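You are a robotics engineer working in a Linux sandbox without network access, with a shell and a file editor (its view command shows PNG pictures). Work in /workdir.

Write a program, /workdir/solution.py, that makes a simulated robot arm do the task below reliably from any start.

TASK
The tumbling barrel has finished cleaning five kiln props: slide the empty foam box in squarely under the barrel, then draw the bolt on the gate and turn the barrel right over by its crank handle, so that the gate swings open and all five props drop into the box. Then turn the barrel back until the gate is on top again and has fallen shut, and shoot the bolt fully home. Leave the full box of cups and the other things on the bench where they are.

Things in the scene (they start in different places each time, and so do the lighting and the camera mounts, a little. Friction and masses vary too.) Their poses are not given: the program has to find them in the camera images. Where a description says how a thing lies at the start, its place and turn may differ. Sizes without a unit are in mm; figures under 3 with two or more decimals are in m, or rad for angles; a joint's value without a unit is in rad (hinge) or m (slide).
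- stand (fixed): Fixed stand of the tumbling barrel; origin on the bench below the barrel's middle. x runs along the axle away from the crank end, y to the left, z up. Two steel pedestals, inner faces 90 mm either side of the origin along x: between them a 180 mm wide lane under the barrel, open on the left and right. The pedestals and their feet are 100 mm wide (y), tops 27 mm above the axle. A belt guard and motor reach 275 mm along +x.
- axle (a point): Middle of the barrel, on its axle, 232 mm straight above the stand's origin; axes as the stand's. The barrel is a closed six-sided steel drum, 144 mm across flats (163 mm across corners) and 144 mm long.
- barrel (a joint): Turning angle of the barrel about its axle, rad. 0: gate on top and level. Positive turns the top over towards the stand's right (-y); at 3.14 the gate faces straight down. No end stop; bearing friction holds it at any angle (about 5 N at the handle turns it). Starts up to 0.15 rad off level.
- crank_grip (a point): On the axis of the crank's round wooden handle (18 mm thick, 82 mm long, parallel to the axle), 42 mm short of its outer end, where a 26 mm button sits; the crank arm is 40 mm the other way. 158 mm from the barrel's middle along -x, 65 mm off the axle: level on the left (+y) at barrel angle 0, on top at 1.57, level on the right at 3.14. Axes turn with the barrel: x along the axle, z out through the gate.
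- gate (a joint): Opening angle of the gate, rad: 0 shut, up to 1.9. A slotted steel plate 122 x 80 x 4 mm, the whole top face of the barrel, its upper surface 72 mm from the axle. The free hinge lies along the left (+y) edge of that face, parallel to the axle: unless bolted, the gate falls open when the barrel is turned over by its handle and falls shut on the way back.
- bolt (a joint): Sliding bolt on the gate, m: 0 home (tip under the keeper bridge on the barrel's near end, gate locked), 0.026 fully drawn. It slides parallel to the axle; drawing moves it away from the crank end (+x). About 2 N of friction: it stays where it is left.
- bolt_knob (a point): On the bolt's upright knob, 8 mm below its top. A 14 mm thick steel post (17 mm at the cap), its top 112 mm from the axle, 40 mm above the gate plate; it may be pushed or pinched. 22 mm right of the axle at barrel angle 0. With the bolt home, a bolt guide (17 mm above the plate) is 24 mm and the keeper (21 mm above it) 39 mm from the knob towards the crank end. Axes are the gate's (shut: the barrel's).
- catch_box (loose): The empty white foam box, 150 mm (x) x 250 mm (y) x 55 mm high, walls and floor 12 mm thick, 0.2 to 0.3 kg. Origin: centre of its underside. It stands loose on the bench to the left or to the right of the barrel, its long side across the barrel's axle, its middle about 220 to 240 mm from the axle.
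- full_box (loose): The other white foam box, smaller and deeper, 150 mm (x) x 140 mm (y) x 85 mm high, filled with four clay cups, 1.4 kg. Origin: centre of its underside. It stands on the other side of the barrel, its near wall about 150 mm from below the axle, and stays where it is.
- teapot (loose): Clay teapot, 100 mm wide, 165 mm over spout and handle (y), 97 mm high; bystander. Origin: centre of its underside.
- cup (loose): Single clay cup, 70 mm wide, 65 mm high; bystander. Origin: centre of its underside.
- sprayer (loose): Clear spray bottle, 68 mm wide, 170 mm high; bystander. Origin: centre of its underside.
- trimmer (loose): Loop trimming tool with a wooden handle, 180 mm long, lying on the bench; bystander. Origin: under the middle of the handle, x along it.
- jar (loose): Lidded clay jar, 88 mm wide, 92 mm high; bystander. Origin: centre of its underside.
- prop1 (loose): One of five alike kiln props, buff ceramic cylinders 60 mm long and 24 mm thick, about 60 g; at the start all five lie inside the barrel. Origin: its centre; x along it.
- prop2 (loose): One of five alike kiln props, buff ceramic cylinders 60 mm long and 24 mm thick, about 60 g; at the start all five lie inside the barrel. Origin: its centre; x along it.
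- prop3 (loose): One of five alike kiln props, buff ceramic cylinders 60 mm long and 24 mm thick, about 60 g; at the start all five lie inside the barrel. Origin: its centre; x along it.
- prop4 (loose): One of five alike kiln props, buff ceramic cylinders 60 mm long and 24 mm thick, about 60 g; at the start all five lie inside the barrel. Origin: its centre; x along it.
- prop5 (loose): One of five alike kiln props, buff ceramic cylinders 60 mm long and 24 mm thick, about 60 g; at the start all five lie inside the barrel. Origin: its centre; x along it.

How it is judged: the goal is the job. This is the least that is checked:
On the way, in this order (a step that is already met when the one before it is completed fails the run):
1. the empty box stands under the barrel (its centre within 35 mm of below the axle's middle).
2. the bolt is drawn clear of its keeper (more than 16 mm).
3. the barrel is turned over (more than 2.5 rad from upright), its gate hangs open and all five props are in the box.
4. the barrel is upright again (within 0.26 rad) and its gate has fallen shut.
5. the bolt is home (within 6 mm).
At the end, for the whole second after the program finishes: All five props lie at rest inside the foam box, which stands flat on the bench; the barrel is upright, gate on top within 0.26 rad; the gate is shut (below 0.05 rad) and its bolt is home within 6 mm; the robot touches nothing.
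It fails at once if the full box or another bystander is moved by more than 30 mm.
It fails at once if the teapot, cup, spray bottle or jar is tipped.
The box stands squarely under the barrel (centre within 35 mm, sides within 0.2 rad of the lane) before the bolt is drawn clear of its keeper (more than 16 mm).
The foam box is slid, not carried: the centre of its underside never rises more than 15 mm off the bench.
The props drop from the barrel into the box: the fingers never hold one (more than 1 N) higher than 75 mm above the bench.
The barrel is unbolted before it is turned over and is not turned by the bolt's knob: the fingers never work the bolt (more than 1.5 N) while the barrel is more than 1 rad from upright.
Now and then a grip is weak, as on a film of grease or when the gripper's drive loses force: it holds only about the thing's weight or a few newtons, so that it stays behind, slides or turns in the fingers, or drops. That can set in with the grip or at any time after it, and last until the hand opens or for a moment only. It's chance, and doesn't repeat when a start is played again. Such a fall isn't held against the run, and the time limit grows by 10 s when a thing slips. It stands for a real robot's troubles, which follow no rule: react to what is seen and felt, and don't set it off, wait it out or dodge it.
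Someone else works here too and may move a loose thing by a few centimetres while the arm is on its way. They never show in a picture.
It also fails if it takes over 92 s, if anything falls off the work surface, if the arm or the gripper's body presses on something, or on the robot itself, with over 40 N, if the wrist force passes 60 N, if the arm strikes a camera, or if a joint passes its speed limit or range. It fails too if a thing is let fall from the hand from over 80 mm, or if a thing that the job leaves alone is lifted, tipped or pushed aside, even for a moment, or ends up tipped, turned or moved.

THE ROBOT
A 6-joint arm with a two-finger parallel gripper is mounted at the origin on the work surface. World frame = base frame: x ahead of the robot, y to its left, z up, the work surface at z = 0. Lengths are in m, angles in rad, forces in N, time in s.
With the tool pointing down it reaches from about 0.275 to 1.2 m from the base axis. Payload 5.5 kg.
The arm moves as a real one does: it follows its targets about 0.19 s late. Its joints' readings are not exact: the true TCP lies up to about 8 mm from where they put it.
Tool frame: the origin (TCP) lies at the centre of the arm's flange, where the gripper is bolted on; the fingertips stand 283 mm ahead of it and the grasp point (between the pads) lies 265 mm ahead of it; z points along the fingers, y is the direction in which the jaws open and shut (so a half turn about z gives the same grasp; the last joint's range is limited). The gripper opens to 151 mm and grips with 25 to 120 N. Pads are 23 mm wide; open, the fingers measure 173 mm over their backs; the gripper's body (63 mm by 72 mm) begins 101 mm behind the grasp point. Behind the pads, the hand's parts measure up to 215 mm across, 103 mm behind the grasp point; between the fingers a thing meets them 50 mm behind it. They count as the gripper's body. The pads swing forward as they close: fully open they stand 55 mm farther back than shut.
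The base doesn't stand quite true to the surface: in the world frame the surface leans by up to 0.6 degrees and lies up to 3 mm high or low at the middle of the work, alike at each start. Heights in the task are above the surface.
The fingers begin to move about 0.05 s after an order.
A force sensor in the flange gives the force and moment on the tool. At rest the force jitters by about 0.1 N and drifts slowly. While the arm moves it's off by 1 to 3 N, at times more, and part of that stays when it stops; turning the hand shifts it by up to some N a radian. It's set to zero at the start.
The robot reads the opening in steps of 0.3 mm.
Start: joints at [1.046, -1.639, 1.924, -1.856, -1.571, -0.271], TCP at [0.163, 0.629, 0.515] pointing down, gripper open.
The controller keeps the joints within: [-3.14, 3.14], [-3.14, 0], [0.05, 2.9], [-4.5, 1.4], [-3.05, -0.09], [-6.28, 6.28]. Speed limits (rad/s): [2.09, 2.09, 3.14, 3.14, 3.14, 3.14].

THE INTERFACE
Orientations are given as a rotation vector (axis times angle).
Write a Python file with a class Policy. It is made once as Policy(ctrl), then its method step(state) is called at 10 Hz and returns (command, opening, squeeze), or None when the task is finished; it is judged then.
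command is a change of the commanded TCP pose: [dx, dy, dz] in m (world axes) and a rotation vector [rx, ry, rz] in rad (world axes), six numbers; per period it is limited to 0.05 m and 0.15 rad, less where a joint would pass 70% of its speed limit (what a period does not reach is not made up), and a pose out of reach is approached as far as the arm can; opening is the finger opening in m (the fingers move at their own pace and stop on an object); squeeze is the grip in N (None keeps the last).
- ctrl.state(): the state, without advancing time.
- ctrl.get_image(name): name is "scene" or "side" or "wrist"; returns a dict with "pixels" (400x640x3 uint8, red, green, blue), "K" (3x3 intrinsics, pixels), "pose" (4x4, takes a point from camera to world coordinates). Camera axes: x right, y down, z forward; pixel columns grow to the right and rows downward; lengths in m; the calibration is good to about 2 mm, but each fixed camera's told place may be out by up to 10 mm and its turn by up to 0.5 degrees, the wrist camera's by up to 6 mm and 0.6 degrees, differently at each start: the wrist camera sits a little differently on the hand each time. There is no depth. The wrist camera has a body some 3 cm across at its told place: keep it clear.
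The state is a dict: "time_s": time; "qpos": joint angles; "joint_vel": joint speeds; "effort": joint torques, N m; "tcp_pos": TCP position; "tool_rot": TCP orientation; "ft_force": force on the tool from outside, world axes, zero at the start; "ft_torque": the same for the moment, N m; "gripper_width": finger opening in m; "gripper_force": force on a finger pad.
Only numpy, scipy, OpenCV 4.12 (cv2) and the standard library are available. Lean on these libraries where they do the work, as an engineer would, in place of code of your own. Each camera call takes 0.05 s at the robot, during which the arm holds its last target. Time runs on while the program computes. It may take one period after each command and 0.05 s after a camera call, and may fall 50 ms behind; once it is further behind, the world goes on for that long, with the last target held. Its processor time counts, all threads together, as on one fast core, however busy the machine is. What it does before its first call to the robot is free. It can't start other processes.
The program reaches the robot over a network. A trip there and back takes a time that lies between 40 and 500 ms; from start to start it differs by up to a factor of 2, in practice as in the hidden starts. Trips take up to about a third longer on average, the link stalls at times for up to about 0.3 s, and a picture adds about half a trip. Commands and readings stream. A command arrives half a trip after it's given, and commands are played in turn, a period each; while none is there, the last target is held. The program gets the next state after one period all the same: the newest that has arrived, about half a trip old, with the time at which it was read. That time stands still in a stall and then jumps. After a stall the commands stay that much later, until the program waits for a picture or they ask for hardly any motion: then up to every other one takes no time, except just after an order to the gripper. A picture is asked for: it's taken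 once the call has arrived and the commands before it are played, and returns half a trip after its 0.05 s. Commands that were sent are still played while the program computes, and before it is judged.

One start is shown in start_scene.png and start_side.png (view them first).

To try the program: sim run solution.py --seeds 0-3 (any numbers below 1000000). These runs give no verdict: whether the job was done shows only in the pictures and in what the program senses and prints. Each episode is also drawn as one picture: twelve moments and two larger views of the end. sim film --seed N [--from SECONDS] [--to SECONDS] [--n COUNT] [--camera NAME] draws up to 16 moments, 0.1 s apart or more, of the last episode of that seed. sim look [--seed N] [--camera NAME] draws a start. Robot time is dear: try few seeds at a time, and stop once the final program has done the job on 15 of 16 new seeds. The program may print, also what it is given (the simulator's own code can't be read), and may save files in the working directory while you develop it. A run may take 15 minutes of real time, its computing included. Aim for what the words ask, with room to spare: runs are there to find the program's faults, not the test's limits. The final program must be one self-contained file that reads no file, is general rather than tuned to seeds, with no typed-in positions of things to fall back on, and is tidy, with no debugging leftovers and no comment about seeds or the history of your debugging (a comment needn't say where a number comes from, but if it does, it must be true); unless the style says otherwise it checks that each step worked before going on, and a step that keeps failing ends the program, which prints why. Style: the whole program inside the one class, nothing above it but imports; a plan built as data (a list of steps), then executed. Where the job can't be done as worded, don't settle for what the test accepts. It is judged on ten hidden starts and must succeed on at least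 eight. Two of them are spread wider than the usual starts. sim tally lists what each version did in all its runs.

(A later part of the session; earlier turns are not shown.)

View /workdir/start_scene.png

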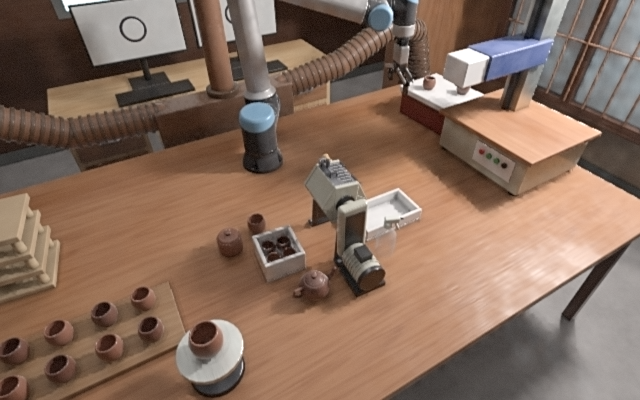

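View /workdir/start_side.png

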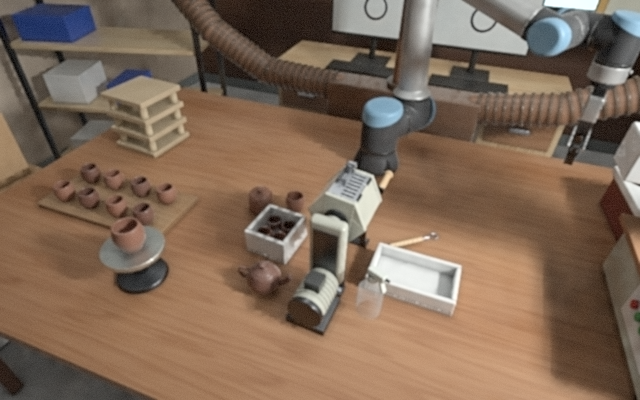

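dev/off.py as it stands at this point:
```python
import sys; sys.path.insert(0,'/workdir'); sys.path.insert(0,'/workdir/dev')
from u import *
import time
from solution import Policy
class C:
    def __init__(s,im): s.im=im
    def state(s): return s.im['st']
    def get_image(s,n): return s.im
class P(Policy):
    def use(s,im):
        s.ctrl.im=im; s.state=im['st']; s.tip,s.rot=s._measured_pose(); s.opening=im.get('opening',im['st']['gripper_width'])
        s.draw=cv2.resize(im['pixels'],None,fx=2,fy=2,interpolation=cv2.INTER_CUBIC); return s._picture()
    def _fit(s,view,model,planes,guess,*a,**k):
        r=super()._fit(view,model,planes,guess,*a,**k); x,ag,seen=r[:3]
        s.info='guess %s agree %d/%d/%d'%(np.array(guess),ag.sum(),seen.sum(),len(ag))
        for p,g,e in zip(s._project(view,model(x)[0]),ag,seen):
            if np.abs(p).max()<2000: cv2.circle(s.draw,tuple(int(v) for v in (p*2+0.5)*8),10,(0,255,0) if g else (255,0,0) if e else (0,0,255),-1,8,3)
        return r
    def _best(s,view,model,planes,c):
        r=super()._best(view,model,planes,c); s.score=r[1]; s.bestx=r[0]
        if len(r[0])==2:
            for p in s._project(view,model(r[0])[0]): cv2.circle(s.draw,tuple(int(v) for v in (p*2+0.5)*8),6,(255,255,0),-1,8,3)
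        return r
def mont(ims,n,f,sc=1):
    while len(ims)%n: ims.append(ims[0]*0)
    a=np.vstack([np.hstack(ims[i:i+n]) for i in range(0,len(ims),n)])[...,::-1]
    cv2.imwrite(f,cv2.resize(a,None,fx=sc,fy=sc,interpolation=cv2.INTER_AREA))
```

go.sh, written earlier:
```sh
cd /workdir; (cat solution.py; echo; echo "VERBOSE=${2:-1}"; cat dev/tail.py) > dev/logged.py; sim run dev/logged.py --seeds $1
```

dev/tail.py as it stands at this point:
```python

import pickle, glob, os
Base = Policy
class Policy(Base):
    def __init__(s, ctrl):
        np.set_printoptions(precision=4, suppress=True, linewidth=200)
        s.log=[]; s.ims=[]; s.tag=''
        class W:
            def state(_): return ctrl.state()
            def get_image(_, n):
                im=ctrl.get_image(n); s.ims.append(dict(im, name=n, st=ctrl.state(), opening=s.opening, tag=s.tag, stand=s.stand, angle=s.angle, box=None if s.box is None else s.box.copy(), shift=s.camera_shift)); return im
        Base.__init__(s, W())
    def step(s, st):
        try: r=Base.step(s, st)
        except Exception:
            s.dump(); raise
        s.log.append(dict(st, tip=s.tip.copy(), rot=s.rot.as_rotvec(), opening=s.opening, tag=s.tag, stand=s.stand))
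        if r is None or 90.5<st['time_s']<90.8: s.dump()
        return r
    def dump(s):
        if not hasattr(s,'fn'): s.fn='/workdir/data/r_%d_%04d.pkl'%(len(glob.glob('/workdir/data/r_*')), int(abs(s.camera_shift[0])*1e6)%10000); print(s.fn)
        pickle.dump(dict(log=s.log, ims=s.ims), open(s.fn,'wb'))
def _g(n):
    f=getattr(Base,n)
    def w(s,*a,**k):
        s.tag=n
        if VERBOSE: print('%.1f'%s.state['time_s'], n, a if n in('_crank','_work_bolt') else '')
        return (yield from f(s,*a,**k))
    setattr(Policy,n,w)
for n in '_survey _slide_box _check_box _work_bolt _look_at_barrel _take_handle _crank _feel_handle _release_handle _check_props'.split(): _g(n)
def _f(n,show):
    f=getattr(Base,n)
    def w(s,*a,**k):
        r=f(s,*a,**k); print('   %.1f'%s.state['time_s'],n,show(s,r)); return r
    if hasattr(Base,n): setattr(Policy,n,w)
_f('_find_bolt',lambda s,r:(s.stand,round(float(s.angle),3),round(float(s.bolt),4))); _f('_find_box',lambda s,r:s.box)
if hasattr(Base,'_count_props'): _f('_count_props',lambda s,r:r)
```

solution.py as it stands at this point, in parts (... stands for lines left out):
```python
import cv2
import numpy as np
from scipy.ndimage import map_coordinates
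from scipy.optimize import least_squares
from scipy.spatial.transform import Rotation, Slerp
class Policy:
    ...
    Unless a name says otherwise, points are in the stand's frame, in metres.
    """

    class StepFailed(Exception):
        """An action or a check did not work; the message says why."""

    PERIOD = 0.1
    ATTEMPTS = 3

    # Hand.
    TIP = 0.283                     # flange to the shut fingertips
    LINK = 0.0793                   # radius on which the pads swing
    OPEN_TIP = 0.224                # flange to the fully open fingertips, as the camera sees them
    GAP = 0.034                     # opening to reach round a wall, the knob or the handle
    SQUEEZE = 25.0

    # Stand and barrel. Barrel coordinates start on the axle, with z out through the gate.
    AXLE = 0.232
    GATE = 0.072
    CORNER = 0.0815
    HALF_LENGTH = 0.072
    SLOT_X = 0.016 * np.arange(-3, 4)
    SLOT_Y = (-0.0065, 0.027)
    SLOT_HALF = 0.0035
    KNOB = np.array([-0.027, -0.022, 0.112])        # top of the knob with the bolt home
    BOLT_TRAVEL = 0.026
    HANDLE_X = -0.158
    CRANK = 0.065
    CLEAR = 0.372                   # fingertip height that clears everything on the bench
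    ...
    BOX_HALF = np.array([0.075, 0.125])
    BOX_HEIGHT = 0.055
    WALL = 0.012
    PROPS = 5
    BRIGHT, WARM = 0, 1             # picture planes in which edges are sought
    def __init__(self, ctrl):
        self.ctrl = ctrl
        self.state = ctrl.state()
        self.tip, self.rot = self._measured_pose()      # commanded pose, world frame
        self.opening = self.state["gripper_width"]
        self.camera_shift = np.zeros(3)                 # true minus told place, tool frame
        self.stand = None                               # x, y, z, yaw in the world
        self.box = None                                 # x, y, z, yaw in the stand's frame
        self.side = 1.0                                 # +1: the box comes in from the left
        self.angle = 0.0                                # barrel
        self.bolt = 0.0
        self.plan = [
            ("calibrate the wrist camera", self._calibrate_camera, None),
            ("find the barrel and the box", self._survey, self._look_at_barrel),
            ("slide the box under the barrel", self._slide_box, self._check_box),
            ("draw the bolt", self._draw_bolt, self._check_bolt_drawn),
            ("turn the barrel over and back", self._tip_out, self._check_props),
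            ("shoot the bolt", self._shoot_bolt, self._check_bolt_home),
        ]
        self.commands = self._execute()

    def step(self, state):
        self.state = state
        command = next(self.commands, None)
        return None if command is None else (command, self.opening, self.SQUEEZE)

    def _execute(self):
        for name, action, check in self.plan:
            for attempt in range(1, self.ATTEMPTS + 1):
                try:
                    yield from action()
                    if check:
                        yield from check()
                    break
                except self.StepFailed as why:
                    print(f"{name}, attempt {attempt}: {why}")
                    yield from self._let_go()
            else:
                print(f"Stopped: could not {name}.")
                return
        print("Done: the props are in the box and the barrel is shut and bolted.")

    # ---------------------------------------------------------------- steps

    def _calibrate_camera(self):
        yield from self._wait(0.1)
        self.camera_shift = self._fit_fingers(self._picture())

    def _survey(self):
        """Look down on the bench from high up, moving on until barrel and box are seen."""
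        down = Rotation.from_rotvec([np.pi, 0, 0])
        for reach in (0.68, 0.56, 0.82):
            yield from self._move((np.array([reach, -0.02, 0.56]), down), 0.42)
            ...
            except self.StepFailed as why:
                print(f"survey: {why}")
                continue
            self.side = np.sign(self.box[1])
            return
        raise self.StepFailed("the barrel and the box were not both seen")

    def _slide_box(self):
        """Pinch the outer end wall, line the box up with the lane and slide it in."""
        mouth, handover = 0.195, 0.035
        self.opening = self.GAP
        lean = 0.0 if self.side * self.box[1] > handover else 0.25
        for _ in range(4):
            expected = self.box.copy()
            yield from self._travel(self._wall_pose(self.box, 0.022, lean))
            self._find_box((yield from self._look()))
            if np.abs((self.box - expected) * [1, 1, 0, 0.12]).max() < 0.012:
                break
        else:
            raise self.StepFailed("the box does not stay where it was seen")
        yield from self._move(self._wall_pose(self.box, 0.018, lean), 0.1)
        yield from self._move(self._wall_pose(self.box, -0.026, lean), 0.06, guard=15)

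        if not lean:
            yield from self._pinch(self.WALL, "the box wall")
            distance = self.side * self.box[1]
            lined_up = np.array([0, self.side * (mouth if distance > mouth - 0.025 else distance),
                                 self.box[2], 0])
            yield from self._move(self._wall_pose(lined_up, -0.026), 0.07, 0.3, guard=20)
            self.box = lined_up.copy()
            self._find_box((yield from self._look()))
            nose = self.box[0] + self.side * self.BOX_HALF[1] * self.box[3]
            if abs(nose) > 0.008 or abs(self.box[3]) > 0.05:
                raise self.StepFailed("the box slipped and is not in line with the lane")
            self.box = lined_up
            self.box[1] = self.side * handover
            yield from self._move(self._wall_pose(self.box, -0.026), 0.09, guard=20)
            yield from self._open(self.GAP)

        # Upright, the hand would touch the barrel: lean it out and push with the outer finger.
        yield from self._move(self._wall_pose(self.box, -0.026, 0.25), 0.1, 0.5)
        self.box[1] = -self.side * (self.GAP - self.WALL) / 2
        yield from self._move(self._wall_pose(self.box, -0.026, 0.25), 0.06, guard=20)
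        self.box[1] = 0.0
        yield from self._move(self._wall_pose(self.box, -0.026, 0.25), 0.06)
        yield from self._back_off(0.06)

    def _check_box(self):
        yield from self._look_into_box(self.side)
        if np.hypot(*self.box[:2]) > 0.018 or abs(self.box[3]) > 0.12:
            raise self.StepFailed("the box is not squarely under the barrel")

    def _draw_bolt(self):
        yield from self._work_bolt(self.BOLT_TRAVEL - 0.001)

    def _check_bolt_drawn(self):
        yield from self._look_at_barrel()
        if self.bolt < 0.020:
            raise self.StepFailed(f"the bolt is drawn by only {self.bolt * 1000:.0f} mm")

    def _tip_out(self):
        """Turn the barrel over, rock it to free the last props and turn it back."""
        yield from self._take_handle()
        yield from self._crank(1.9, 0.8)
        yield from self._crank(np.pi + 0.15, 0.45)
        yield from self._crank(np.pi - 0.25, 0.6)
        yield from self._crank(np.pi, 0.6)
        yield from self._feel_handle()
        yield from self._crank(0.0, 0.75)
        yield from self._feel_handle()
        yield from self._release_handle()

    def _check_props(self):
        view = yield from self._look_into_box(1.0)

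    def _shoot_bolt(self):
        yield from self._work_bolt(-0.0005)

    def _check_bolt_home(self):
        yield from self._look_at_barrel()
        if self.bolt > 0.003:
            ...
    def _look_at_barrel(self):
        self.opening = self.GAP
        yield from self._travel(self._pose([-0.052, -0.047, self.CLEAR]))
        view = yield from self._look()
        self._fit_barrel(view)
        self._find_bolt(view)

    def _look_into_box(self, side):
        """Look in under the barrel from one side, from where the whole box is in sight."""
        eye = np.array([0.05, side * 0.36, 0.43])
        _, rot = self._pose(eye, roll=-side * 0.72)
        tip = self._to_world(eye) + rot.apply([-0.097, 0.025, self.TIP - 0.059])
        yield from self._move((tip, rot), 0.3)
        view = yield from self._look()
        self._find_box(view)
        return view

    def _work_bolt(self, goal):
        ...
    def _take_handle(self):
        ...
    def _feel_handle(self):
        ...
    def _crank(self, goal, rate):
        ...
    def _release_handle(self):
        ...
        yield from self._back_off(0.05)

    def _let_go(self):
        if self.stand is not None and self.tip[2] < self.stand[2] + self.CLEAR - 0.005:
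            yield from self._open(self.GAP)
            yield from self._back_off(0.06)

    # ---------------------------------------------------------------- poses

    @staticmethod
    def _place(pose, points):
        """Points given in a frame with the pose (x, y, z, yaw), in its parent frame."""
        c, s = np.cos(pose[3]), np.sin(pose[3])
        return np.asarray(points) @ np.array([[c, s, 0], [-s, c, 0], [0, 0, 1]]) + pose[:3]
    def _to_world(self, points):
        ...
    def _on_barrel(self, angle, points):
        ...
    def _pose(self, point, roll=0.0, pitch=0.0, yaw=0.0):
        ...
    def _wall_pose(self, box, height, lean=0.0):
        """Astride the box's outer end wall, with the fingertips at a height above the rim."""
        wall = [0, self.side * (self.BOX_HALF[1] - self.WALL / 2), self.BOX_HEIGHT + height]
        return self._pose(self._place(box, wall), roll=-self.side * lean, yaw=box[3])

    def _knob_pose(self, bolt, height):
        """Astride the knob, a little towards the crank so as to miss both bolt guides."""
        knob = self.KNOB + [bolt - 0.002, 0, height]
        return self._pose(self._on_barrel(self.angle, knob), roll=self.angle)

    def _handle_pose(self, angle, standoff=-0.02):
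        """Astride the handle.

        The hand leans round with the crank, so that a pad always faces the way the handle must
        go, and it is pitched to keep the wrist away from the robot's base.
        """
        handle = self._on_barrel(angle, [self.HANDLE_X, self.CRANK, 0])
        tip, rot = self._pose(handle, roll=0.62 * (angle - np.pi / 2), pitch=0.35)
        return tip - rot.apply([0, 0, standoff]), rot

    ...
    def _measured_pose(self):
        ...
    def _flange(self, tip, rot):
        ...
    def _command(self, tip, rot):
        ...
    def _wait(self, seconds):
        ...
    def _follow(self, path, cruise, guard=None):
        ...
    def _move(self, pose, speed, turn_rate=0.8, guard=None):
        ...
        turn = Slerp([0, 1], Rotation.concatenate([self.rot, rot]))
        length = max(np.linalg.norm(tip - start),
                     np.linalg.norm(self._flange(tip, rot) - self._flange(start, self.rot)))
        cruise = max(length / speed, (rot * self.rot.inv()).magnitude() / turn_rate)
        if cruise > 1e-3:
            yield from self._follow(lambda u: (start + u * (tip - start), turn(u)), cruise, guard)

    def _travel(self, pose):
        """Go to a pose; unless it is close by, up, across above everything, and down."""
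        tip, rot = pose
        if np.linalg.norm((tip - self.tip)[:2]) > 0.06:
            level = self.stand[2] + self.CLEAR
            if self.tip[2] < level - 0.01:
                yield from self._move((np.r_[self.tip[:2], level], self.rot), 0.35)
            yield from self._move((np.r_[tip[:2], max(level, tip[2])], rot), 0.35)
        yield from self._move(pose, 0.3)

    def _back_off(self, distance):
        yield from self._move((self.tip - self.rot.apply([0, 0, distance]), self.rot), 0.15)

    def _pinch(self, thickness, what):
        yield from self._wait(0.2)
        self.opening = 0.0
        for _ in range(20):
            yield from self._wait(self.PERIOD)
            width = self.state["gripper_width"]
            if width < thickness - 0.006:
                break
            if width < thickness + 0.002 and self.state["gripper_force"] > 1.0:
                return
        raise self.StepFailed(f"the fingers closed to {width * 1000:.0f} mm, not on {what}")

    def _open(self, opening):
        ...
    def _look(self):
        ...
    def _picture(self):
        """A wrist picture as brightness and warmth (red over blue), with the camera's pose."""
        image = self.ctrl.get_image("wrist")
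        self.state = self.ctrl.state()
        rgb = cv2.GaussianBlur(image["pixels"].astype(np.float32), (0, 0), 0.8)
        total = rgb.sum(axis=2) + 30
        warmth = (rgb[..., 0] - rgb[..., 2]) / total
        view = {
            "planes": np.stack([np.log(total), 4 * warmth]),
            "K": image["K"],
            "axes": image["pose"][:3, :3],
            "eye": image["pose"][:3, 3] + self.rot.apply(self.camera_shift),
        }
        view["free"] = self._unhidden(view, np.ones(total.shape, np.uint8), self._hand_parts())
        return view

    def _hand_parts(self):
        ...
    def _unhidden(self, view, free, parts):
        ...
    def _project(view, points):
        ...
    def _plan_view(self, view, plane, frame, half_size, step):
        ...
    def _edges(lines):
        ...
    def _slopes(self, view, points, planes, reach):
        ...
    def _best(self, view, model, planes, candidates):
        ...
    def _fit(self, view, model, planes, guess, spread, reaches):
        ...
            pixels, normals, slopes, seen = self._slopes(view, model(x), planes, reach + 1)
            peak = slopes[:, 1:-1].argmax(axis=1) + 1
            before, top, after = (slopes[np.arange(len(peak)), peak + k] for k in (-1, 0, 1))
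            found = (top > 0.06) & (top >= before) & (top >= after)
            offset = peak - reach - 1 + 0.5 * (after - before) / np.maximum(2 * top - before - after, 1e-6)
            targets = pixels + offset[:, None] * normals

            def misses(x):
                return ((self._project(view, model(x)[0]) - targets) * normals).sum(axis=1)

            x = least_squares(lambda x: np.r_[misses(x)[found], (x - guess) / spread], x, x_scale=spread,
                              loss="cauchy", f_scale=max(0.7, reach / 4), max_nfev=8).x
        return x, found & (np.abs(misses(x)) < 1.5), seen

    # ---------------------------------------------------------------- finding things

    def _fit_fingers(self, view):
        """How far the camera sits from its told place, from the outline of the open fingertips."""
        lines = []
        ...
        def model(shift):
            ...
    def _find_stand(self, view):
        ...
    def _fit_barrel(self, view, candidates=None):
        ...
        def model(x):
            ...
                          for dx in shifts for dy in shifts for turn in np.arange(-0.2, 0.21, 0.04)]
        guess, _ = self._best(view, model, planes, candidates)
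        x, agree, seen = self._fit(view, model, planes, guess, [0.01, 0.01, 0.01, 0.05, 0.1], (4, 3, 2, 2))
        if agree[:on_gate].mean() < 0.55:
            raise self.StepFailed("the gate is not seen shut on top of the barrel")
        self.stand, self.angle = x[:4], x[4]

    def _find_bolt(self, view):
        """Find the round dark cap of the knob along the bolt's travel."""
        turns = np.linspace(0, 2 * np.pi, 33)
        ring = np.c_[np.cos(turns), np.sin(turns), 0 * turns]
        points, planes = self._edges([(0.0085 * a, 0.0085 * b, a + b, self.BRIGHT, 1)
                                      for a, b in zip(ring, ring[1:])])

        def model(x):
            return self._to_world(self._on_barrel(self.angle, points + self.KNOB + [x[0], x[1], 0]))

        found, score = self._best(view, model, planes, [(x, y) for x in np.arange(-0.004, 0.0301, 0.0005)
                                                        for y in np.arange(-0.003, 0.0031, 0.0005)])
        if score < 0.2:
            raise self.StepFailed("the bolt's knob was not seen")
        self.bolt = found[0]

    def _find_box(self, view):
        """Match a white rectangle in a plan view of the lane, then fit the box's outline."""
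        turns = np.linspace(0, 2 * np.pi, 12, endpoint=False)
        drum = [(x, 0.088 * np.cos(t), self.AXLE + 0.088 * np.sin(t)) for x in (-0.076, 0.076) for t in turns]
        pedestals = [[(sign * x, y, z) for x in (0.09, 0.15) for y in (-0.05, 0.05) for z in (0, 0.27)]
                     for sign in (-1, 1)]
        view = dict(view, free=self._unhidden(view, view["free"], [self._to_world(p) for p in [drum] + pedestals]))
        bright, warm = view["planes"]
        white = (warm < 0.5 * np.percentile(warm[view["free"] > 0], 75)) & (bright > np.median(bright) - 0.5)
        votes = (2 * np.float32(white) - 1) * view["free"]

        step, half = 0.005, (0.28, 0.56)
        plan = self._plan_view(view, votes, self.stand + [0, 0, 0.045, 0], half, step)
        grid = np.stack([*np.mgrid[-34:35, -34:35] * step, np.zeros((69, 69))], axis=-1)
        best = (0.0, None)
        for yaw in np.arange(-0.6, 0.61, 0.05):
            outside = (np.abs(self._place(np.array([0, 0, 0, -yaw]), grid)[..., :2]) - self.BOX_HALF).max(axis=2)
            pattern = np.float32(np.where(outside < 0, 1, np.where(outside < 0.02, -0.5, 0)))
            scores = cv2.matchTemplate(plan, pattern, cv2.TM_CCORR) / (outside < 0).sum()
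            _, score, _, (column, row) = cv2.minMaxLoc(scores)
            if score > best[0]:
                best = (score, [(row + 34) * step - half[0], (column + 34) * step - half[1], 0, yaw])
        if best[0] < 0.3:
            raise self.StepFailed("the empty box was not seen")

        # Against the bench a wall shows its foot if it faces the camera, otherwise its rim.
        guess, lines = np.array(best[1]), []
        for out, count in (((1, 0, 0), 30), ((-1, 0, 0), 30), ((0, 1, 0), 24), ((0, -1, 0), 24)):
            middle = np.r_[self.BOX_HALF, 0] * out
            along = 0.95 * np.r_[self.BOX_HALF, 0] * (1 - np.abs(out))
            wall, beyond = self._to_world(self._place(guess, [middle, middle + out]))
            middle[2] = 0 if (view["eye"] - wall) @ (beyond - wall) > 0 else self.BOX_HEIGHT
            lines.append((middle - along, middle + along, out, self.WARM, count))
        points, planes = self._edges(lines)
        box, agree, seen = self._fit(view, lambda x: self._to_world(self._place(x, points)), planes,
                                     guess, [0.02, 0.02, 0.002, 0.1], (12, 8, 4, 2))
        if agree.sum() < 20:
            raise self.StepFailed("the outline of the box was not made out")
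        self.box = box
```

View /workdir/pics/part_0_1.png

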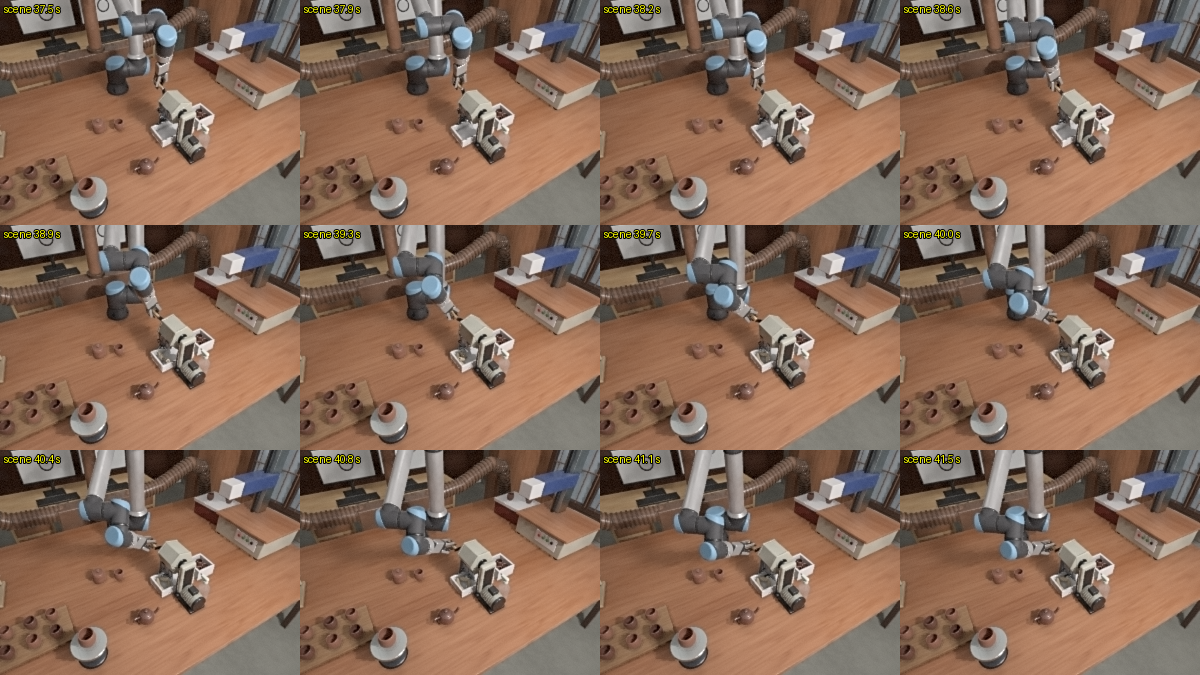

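```bash
cd /workdir; python3 - <<'E'
s=open('solution.py').read()
def between(a,b,new):
    global s
    i=s.index(a); j=s.index(b,i); s=s[:i]+new+s[j:]
def rep(a,b):
    global s
    assert s.count(a)==1,a
    s=s.replace(a,b)
rep('''    GAP = 0.034                     # opening to reach round a wall, the knob or the handle
''','''    GAP = 0.034                     # opening to reach round the knob or the handle
    WALL_GAP = 0.028                # slimmer at the box, as other things stand close to its end
''')
rep('''    ATTEMPTS = 3
''','''    ATTEMPTS = 3
    TIME_LIMIT = 92.0
''')
between('        self.angle = 0.0  ','    def step(','''        self.angle = 0.0                                # barrel; None once the handle is lost
        self.bolt = None                                # None until seen since last touched
        self.on_handle = False
        self.props_seen = None
        # name, action, check, step to go back to if it fails (None: try this one again)
        self.plan = [
            ("calibrate the wrist camera", self._calibrate_camera, None, None),
            ("find the barrel and the box", self._survey, self._look_at_barrel, None),
            ("slide the box under the barrel", self._slide_box, self._check_box, None),
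            ("draw the bolt", self._draw_bolt, self._check_bolt_drawn, None),
            ("turn the barrel over", self._turn_over, self._feel_handle, None),
            ("turn the barrel back", self._turn_back, self._feel_handle, None),
            ("get all props out", self._release_handle, self._check_props, "turn the barrel over"),
            ("get the gate shut on top", self._look_at_barrel, self._check_upright, "turn the barrel back"),
            ("shoot the bolt", self._shoot_bolt, self._check_bolt_home, None),
        ]
        self.commands = self._execute()

''')
between('    def _execute(','    # ----','''    def _execute(self):
        names = [step[0] for step in self.plan]
        failures = dict.fromkeys(names, 0)
        index = 0
        while index < len(self.plan):
            name, action, check, go_back_to = self.plan[index]
            try:
                yield from action()
                if check:
                    yield from check()
                index += 1
            except self.StepFailed as why:
                failures[name] += 1
                print(f"{name}, attempt {failures[name]}: {why}")
                yield from self._let_go()
                if failures[name] == self.ATTEMPTS:
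                    print(f"Stopped: could not {name}: {why}.")
                    return
                index = names.index(go_back_to or name)
        print(f"Done: {self.props_seen} props seen in the box, the barrel is shut and bolted.")

''')
between('    def _slide_box(','    def _check_box(','''    def _slide_box(self):
        """Pinch the outer end wall, line the box up with the lane and slide it in.

        Upright, the hand would touch the barrel, so for the last bit it opens, leans out and
        pushes with the outer finger.
        """
        handover, lean, depth = 0.035, 0.25, -0.021
        self.opening = self.WALL_GAP
        far_out = self.side * self.box[1] > handover
        roll = 0.0 if far_out else lean
        for _ in range(4):
            expected = self.box
            yield from self._travel(self._wall_pose(self.box, 0.02, roll))
            self._find_box((yield from self._look()))
            if np.abs((self.box - expected) * [1, 1, 0, self.BOX_HALF[1]]).max() < 0.012:
                break
        else:
            raise self.StepFailed("the box does not stay where it was seen")
        yield from self._move(self._wall_pose(self.box, 0.012, roll), 0.1)
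        yield from self._move(self._wall_pose(self.box, depth, roll), 0.06, guard=15)

        if far_out:
            yield from self._pinch(self.WALL, "the box wall")
            depth += 0.001          # the pads press down a little as they shut
            yield from self._line_box_up(depth)
            self.box[1] = self.side * handover
            yield from self._move(self._wall_pose(self.box, depth), 0.1, guard=20)
            yield from self._open(self.WALL_GAP)
            yield from self._move(self._wall_pose(self.box, depth, lean), 0.2)

        slack = self.WALL_GAP / 2 * np.cos(lean) - self.WALL / 2 - self.INSET
        self.box[1] = -self.side * slack
        yield from self._move(self._wall_pose(self.box, depth, lean), 0.06, guard=20)
        self.box[1] = 0.0
        yield from self._move(self._wall_pose(self.box, depth, lean), 0.1)
        yield from self._back_off(0.05)

    def _line_box_up(self, depth):
        """Bring the held box square with the lane, at its mouth unless it is already inside."""
        mouth = 0.195
        distance = self.side * self.box[1]
        goal = np.array([0, self.side * (mouth if distance > mouth - 0.025 else distance), self.box[2], 0])
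        yield from self._move(self._wall_pose(goal, depth), 0.07, 0.3, guard=20)
        self._find_box((yield from self._look()))
        nose = self.box[0] + self.side * self.BOX_HALF[1] * self.box[3]
        if abs(nose) > 0.008 or abs(self.box[3]) > 0.05:
            raise self.StepFailed("the box slipped and is not in line with the lane")
        self.box = goal

''')
rep('''    PROPS = 5
''','''    INSET = 0.002                   # the hand straddles the wall this far inside its middle

    # Props.
    PROPS = 5
    PROP_LENGTH = 0.060
    PROP_RADIUS = 0.012
''')
rep("self.side * (self.BOX_HALF[1] - self.WALL / 2), self.BOX","self.side * (self.BOX_HALF[1] - self.WALL / 2 - self.INSET), self.BOX")
rep('''        yield from self._look_into_box(self.side)
''','''        self._find_box((yield from self._look_into_box(self.side, self._move)))
''')
between('    def _tip_out(','    def _shoot_bolt(','''    def _turn_over(self):
        """Turn slowly where the props pour out, and rock the barrel to free the last ones."""
        yield from self._take_handle()
        if self.angle < 1.9:
            yield from self._crank(1.9, 0.85)
        yield from self._crank(np.pi + 0.15, 0.45)
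        yield from self._crank(np.pi - 0.15, 0.6)

    def _turn_back(self):
        yield from self._take_handle()
        yield from self._crank(0.0, 0.8)

    def _check_props(self):
        """Count the props, from both sides if need be.

        Props can hide one another, so a short count stands if another turn has added nothing
        or there is no time for one.
        """
        left = self._find_props((yield from self._look_into_box(1.0, self._move)))
        count = len(left)
        if count < self.PROPS:
            right = self._find_props((yield from self._look_into_box(-1.0, self._travel)))
            count = max(count, len(right), sum(y > 0 for y in left) + sum(y <= 0 for y in right))
        before, self.props_seen = self.props_seen, min(count, self.PROPS)
        if count < self.PROPS:
            if count == 0 or (count != before and self.state["time_s"] < self.TIME_LIMIT - 32):
                raise self.StepFailed(f"only {count} props are seen in the box")
            print(f"Warning: only {count} props can be told apart in the box.")

    def _check_upright(self):
        if abs(self.angle) > 0.18:
            raise self.StepFailed(f"the barrel is {self.angle:.2f} rad from upright")
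        yield from ()

''')
rep("self._work_bolt(-0.0005)","self._work_bolt(-0.0015)")
between('    def _look_into_box(','    # ---------------------------------------------------------------- poses','''    def _look_into_box(self, side, go):
        """Look in under the barrel from one side, from where the whole floor is in sight."""
        eye = np.array([0.05, side * 0.37, 0.43])
        _, rot = self._pose(eye, roll=-side * 0.72)
        yield from go((self._to_world(eye) + rot.apply([0, 0, self.TIP] - self.CAMERA), rot), 0.35)
        return (yield from self._look())

    def _work_bolt(self, goal):
        if self.bolt is None:
            yield from self._look_at_barrel()
        start, self.bolt = self.bolt, None
        self.opening = self.GAP
        yield from self._travel(self._knob_pose(start, 0.016))
        yield from self._move(self._knob_pose(start, -0.018), 0.06, guard=15)
        yield from self._pinch(0.014, "the bolt's knob")
        yield from self._move(self._knob_pose(goal, -0.018), 0.025, guard=25)
        yield from self._wait(0.3)
        yield from self._open(self.GAP)
        yield from self._back_off(0.035)

    def _take_handle(self):
        if self.on_handle:
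            return
        if self.angle is None:
            self.opening = 0.151
            yield from self._travel(self._pose([-0.09, -0.025, self.CLEAR]))
            yield from self._wait(0.5)
            self._find_handle((yield from self._look()))
        self.opening, self.bolt = self.GAP, None
        yield from self._travel(self._handle_pose(self.angle, -0.04))
        self.on_handle = True
        yield from self._move(self._handle_pose(self.angle, self.HANDLE_DEPTH), 0.09, guard=15)
        yield from self._feel_handle()

    def _feel_handle(self):
        """Close on the handle to prove it is there, then leave it just room to spin."""
        yield from self._pinch(0.018, "the crank handle")
        yield from self._open(0.022)

    def _crank(self, goal, rate):
        """Lead the handle round to an angle.

        The handle rolls along the pad that pushes it and would wedge, so the hand draws back as
        it climbs and goes in again on the way down, where the pad's drag helps.
        """
        start = self.angle

        def path(u):
            angle = start + u * (goal - start)
            return self._handle_pose(angle, self.HANDLE_DEPTH - 0.009 * max(np.sin(angle), 0))

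        yield from self._follow(path, abs(goal - start) / rate, guard=35)
        self.angle = goal

    def _release_handle(self):
        self.on_handle = False
        yield from self._open(self.GAP)
        yield from self._back_off(0.055)

    def _let_go(self):
        """After a failure: open, draw clear, and forget what may have changed."""
        self.bolt = None
        if self.on_handle:
            self.angle = None
            yield from self._release_handle()
        elif self.stand is not None and self.tip[2] < self.stand[2] + self.CLEAR - 0.005:
            yield from self._open(max(self.opening, self.WALL_GAP))
            yield from self._back_off(0.045)

''')
rep('''    SQUEEZE = 25.0
''','''    SQUEEZE = 25.0
    HANDLE_DEPTH = 0.024            # how far the fingertips reach past the handle's axis
    CAMERA = np.array([0.097, -0.025, 0.059])       # in the tool frame; only used for aiming
''')
rep("def _handle_pose(self, angle, standoff=-0.02):\n        \"\"\"Astride the handle.","def _handle_pose(self, angle, depth):\n        \"\"\"Astride the handle, with the fingertips a depth past its axis.")
rep("return tip - rot.apply([0, 0, standoff]), rot","return tip + rot.apply([0, 0, depth]), rot")
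rep("roll=0.62 *","roll=0.66 *")
between('    def _travel(','    def _back_off(','''    def _travel(self, pose, speed=0.35):
        """Go to a pose; unless it is close by, up, across above everything, and down."""
        tip, rot = pose
        if np.linalg.norm((tip - self.tip)[:2]) > 0.06:
            level = self.stand[2] + self.CLEAR
            if self.tip[2] < level - 0.01:
                yield from self._move((np.r_[self.tip[:2], level], self.rot), speed)
            yield from self._move((np.r_[tip[:2], max(level, tip[2])], rot), speed, 1.0)
        yield from self._move(pose, speed)

''')
rep('''            if width < thickness - 0.006:
                break
            if width < thickness + 0.002 and self.state["gripper_force"] > 1.0:''','''            if width < thickness / 2:
                break
            if width < thickness + 0.004 and self.state["gripper_force"] > 0.5:''')
rep('''        self.state = self.ctrl.state()
        rgb''','''        self.state = self.ctrl.state()
        rgb''')
rep('''            def misses(x):
                return ((self._project(view, model(x)[0]) - targets) * normals).sum(axis=1)

            x = least_squares(lambda x: np.r_[misses(x)[found], (x - guess) / spread], x, x_scale=spread,
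                              loss="cauchy", f_scale=max(0.7, reach / 4), max_nfev=8).x
''','''            def misses(x):
                return ((self._project(view, model(x)[0]) - targets) * normals).sum(axis=1)

            x = x + least_squares(lambda change: np.r_[misses(x + change)[found], (x + change - guess) / spread],
                                  np.zeros(len(x)), x_scale=spread, loss="cauchy", f_scale=max(0.7, reach / 4),
                                  max_nfev=8).x
''')
rep('''    def _find_bolt(self''','''    def _find_handle(self, view):
        """The barrel's angle, whatever it is, from the pale handle and the dark crank arm."""
        points, planes = self._edges(
            [((-0.190, sign * 0.009, 0), (-0.126, sign * 0.009, 0), (0, -sign, 0), self.BRIGHT, 10) for sign in (-1, 1)]
            + [((-0.120, -0.007, 0.004), (-0.120, 0.007, 0.004), (-1, 0, 0), self.BRIGHT, 10)])

        def model(x):
            return self._to_world(points + self._on_barrel(x[0], [0, self.CRANK, 0]) + [x[1], 0, 0])

        found, score = self._best(view, model, planes, [(angle, shift) for angle in np.arange(-0.5, 3.6, 0.01)
                                                        for shift in (-0.001, 0, 0.001)])
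        if score < 0.25:
            raise self.StepFailed("the crank handle was not seen")
        self.angle = found[0]

    def _find_bolt(self''')
rep('''        """Find the round dark cap of the knob along the bolt's travel."""''','''        """Find the dark rim of the knob's round cap along the bolt's travel."""''')
rep('''        points, planes = self._edges([(0.0085 * a, 0.0085 * b, a + b, self.BRIGHT, 1)
                                      for a, b in zip(ring, ring[1:])])''','''        points, planes = self._edges([(radius * a, radius * b, rise * (a + b), self.BRIGHT, 1)
                                      for a, b in zip(ring, ring[1:]) for radius, rise in ((0.0088, 1), (0.0072, -1))])''')
rep("        if score < 0.2:\n","        if score < 0.12:\n")
between('''        turns = np.linspace(0, 2 * np.pi, 12, endpoint=False)''','        bright, warm =','''        view = self._past_the_stand(view)
''')
rep('''    def _find_box(self''','''    def _past_the_stand(self, view):
        """The view with the pixels of the drum and the pedestals marked as hidden."""
        radius = self.CORNER + 0.003
        drum = [self._on_barrel(self.angle + k * np.pi / 3, [x, radius, 0]) for x in (-0.075, 0.075) for k in range(6)]
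        pedestals = [[(sign * x, y, z) for x in (0.09, 0.15) for y in (-0.05, 0.05) for z in (0, 0.27)]
                     for sign in (-1, 1)]
        return dict(view, free=self._unhidden(view, view["free"], [self._to_world(p) for p in [drum] + pedestals]))

    def _find_box(self''')
s+='''
    def _find_props(self, view):
        """Cover the buff patches in the box with prop outlines; returns each prop's y in the box."""
        inner = np.r_[self.BOX_HALF - self.WALL - 0.002, self.BOX_HEIGHT]
        rim = self._to_world(self._place(self.box, [inner * [x, y, 1] for x in (-1, 1) for y in (-1, 1)]))
        free = self._past_the_stand(view)["free"]
        inside = free - self._unhidden(view, free, [rim])
        if not inside.any():
            return []
        warm = view["planes"][self.WARM]
        buff = warm > np.percentile(warm[inside > 0], 25) + 0.13

        step, half = 0.002, (0.08, 0.15)
        frame = np.r_[self._to_world(self.box[:3] + [0, 0, self.WALL + self.PROP_RADIUS]), self.stand[3] + self.box[3]]
        votes = self._plan_view(view, np.float32(np.where(buff, 1, -1.5) * inside), frame, half, step)
        sight = self._place(np.r_[0, 0, 0, -frame[3]], view["eye"] - frame[:3])
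        turns = np.linspace(0, 2 * np.pi, 12, endpoint=False)
        prop = [(sign * self.PROP_LENGTH / 2, self.PROP_RADIUS * np.cos(t), self.PROP_RADIUS * np.sin(t))
                for sign in (-1, 1) for t in turns]
        outlines = []
        for yaw in np.arange(0, np.pi, np.pi / 16):
            points = self._place(np.r_[0, 0, 0, yaw], prop)
            flat = points[:, :2] - points[:, 2:] * sight[:2] / sight[2]
            corners = cv2.convexHull(np.int32(np.round(flat[:, ::-1] / step + 22)))
            outlines.append(cv2.fillConvexPoly(np.zeros((45, 45), np.float32), corners, 1))

        found = []
        while len(found) < self.PROPS:
            scores = np.array([cv2.filter2D(votes, -1, o, borderType=cv2.BORDER_CONSTANT) for o in outlines])
            turn, row, column = np.unravel_index(scores.argmax(), scores.shape)
            if scores.max() * step ** 2 < 0.00015:
                break
            found.append(column * step - half[1])
            covered = cv2.warpAffine(outlines[turn], np.float32([[1, 0, column - 22], [0, 1, row - 22]]), votes.shape[::-1])
            votes[(covered > 0) & (votes > 0)] = -0.2
        return found
'''
open('solution.py','w').write(s)
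t=open('dev/tail.py').read().replace('_count_props','_find_props').replace('lambda s,r:r)','lambda s,r:np.array(r))')
t+="_f('_find_handle',lambda s,r:s.angle)\n"
open('dev/tail.py','w').write(t)
E
cat > dev/t2.py <<'E'
from off import *
import glob
d=pickle.load(open(glob.glob('/workdir/data/r_0_*')[0],'rb'))
for i,im in enumerate(d['ims'][2:],2):
    p=P(C(im)); p.camera_shift=im['shift']; p.stand=im['stand']; p.angle=im['angle']; p.box=im['box']; v=p.use(im)
    L=min(d['log'],key=lambda l:abs(l['time_s']-im['st']['time_s']))
    if im['tag']=='_look_at_barrel':
        p._fit_barrel(v); a=p.info; p._find_bolt(v); print(i,p.stand,p.angle,a,p.bestx,p.score); p._find_handle(v); print('  handle',p.bestx,p.score)
    elif im['tag']=='_check_props': print(p._find_props(v))
    else: p._find_box(v); print(i,p.box,p.info)
E
cd dev; python3 t2.py
```

```text
2 [ 0.6433  0.1208 -0.0019  0.008 ] 0.08198718220036486 guess [0.6432 0.1215 0.0016 0.0066 0.088 ] agree 153/171/184 [-0.0005 -0.0005] 0.17668526
  handle [0.14  0.001] 0.58458287
3 [ 0.0034 -0.2357  0.0001 -0.0143] guess [ 0.005 -0.235  0.     0.05 ] agree 83/83/108
4 [-0.0002 -0.1955 -0.0004  0.0043] guess [ 0.   -0.2   0.    0.05] agree 54/54/108
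5 [ 0.0005 -0.0001  0.002   0.0065] guess [0. 0. 0. 0.] agree 56/58/108
6 [ 0.6433  0.1207 -0.0018  0.0078] 0.08126589497309075 guess [ 0.6433  0.1208 -0.0019  0.008   0.082 ] agree 151/172/184 [-0.0005 -0.0005] 0.2099978
  handle [0.14  0.001] 0.5614213
7 [ 0.6432  0.1208 -0.0021  0.008 ] 0.07236158533458284 guess [ 0.6433  0.1207 -0.0018  0.0078  0.0813] agree 151/172/184 [ 0.025 -0.001] 0.17002544
  handle [0.11 0.  ] 0.5601972
[np.float64(-0.045999999999999985), np.float64(-0.096), np.float64(-0.102), np.float64(-0.045999999999999985)]
9 [ 0.6433  0.1208 -0.0021  0.0089] 0.015437651495174079 guess [ 0.6432  0.1208 -0.0021  0.0079  0.    ] agree 154/174/184 [ 0.025 -0.001] 0.25510588
  handle [0.06  0.001] 0.58129275
10 [ 0.6432  0.1208 -0.0022  0.0089] 0.008810711873299805 guess [ 0.6433  0.1208 -0.0021  0.0088  0.0155] agree 155/173/184 [ 0.    -0.001] 0.23928693
  handle [0.08  0.001] 0.57344997
```

```bash
cd /workdir; python3 - <<'E'
s=open('solution.py').read()
def between(a,b,new):
    global s
    i=s.index(a); j=s.index(b,i); s=s[:i]+new+s[j:]
def rep(a,b):
    global s
    assert s.count(a)==1,a
    s=s.replace(a,b)
between("        inner = np.r_[self.BOX_HALF - self.WALL","        step, half = 0.002, (0.08",'''        free = self._past_the_stand(view)["free"]

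        def within_rim(inset):
            corner = np.r_[self.BOX_HALF - inset, self.BOX_HEIGHT]
            rim = self._place(self.box, [corner * [x, y, 1] for x in (-1, 1) for y in (-1, 1)])
            return free > self._unhidden(view, free, [self._to_world(rim)])

        inside = within_rim(self.WALL + 0.003)
        if not inside.any():
            return []
        warm = view["planes"][self.WARM]
        buff = within_rim(self.WALL - 0.004) & (warm > np.percentile(warm[inside], 25) + 0.13)

''')
rep("np.float32(np.where(buff, 1, -1.5) * inside)","np.float32(np.where(buff, 1, -1.5 * inside))")
rep("[((-0.120, -0.007, 0.004), (-0.120, 0.007, 0.004), (-1, 0, 0), self.BRIGHT, 10)]","[((-0.118, -0.005, 0.008), (-0.118, 0.005, 0.008), (-1, 0, 0), self.BRIGHT, 10)]")
rep(" + [x[1], 0, 0])",")")
between("[(angle, shift) for angle","        if score < 0.25","np.arange(-0.5, 3.6, 0.01)[:, None])\n")
open('solution.py','w').write(s)
t=open('dev/tail.py').read()
t+='''
_ex=Base._execute
def _execute(s):
    s.fixed=[s.raw.get_image('side')] if FIXED else []
    yield from _ex(s)
    if FIXED: s.fixed.append(s.raw.get_image('side'))
Policy._execute=_execute
FIXED=False
'''
t=t.replace("s.tag=''\n","s.tag=''; s.raw=ctrl\n").replace("ims=s.ims)","ims=s.ims, fixed=s.fixed)")
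open('dev/tail.py','w').write(t)
E
cd dev; python3 t2.py | grep -v guess; bash go.sh 0 0;  bash go.sh 17 0; bash go.sh 2 0
```

```text
  handle [0.12] 0.5863173
  handle [0.12] 0.5631272
  handle [0.11] 0.56978196
[np.float64(-0.045999999999999985), np.float64(-0.096), np.float64(-0.102), np.float64(-0.045999999999999985)]
  handle [0.06] 0.5768363
  handle [0.05] 0.5690287
seed 0: ran (43.83 s, 0.48 s of it while the program computed)
  peaks (forces smoothed over 0.04 s; joint_speed as a share of its limit): {'wrist_N': 7.98, 'joint_speed': 0.35}
  printed:
       3.8 _find_box [ 0.0012 -0.2179 -0.0001  0.0525]
       5.7 _find_bolt (array([ 0.5485,  0.0269, -0.0029, -0.2594]), -0.129, -0.001)
       9.1 _find_box [ 0.0034 -0.2195  0.001   0.0495]
       12.5 _find_box [-0.0007 -0.1928  0.0005  0.0063]
       19.8 _find_box [ 0.0012 -0.025   0.0046  0.0047]
    slide the box under the barrel, attempt 1: the box is not squarely under the barrel
       24.7 _find_box [-0.0003 -0.0012  0.      0.0044]
       25.8 _find_box [-0.0003 -0.0014  0.0025  0.0053]
       30.6 _find_box [ 0.0012 -0.025   0.0041  0.0055]
    slide the box under the barrel, attempt 2: the box is not squarely under the barrel
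       35.4 _find_box [ 0.     -0.0014  0.0036  0.0051]
       36.4 _find_box [-0.0004 -0.0008  0.      0.0047]
       41.3 _find_box [ 0.0012 -0.025   0.0042  0.0052]
    slide the box under the barrel, attempt 3: the box is not squarely under the barrel
    Stopped: could not slide the box under the barrel: the box is not squarely under the barrel.
    /workdir/data/r_1_3483.pkl
seed 0 drawn, picture: /workdir/pics/film_5_0.png
1 run
seed 17: stopped at 28.35 s: the force at the wrist passed 60 N (28.35 s, 0.69 s of it while the program computed)
  peaks (forces smoothed over 0.04 s; joint_speed as a share of its limit): {'wrist_N': 62.93, 'joint_speed': 0.35}
  printed:
       3.8 _find_box [-0.0013  0.2305  0.0038 -0.053 ]
       5.7 _find_bolt (array([ 0.5438, -0.0899, -0.0032, -0.4823]), 0.058, -0.0015)
       9.6 _find_box [-0.0044  0.2305  0.0014 -0.0537]
       13.3 _find_box [-0.0006  0.1932  0.001  -0.0045]
       20.4 _find_box [ 0.001   0.025   0.0009 -0.0014]
    slide the box under the barrel, attempt 1: the box is not squarely under the barrel
       25.1 _find_box [-0.0034  0.0003 -0.0068 -0.0332]
       26.1 _find_box [-0.0033  0.0151 -0.0077 -0.0378]
       27.0 _find_box [-0.0005  0.015   0.0002 -0.0046]
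seed 17 drawn, picture: /workdir/pics/film_6_17.png
1 run
seed 2: ran (90.78 s, 2.42 s of it while the program computed)
  peaks (forces smoothed over 0.04 s; joint_speed as a share of its limit): {'wrist_N': 26.19, 'joint_speed': 0.37}
  printed:
       3.7 _find_box [-0.0042 -0.2199  0.0072 -0.0878]
       5.6 _find_bolt (array([ 0.6221, -0.1059, -0.0042, -0.6022]), 0.048, 0.0)
       8.8 _find_box [-0.0026 -0.2227 -0.0009 -0.087 ]
       12.5 _find_box [ 0.0003 -0.1932 -0.0008 -0.0028]
       19.6 _find_box [ 0.0022 -0.025   0.001  -0.0023]
    slide the box under the barrel, attempt 1: the box is not squarely under the barrel
       24.4 _find_box [ 0.0013 -0.0021  0.0006 -0.0012]
       25.3 _find_box [ 0.001  -0.0022 -0.0001  0.0002]
       30.1 _find_box [ 0.0022 -0.0291  0.0013 -0.003 ]
    slide the box under the barrel, attempt 2: the box is not squarely under the barrel
       34.9 _find_box [ 0.0013 -0.0019  0.0003  0.0004]
       35.9 _find_box [ 0.0009 -0.0022 -0.0001  0.0001]
       40.6 _find_box [ 0.0023 -0.0075  0.0009 -0.0018]
       43.6 _find_bolt (array([ 0.6221, -0.1058, -0.0041, -0.6023]), 0.048, -0.001)
       49.8 _find_bolt (array([ 0.6221, -0.1059, -0.004 , -0.6023]), 0.044, 0.028)
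       70.0 _find_props [-0.076 -0.054 -0.102  0.024 -0.098]
       73.2 _find_bolt (array([ 0.6222, -0.1055, -0.0034, -0.6204]), -0.014, -0.0035)
    shoot the bolt, attempt 1: the fingers closed to 1 mm, not on the bolt's knob
       77.4 _find_bolt (array([ 0.6221, -0.1059, -0.0038, -0.6022]), -0.022, 0.027)
       83.7 _find_bolt (array([ 0.6221, -0.1059, -0.004 , -0.6021]), -0.024, 0.018)
    shoot the bolt, attempt 2: the bolt is 18 mm short of home
       84.4 _find_bolt (array([ 0.6221, -0.1058, -0.004 , -0.602 ]), -0.024, -0.003)
       89.3 _find_bolt (array([ 0.6221, -0.106 , -0.0037, -0.6018]), -0.03, 0.0205)
    shoot the bolt, attempt 3: the bolt is 20 mm short of home
    Stopped: could not shoot the bolt: the bolt is 20 mm short of home.
    /workdir/data/r_2_3732.pkl
seed 2 drawn, picture: /workdir/pics/film_7_2.png
1 run
```

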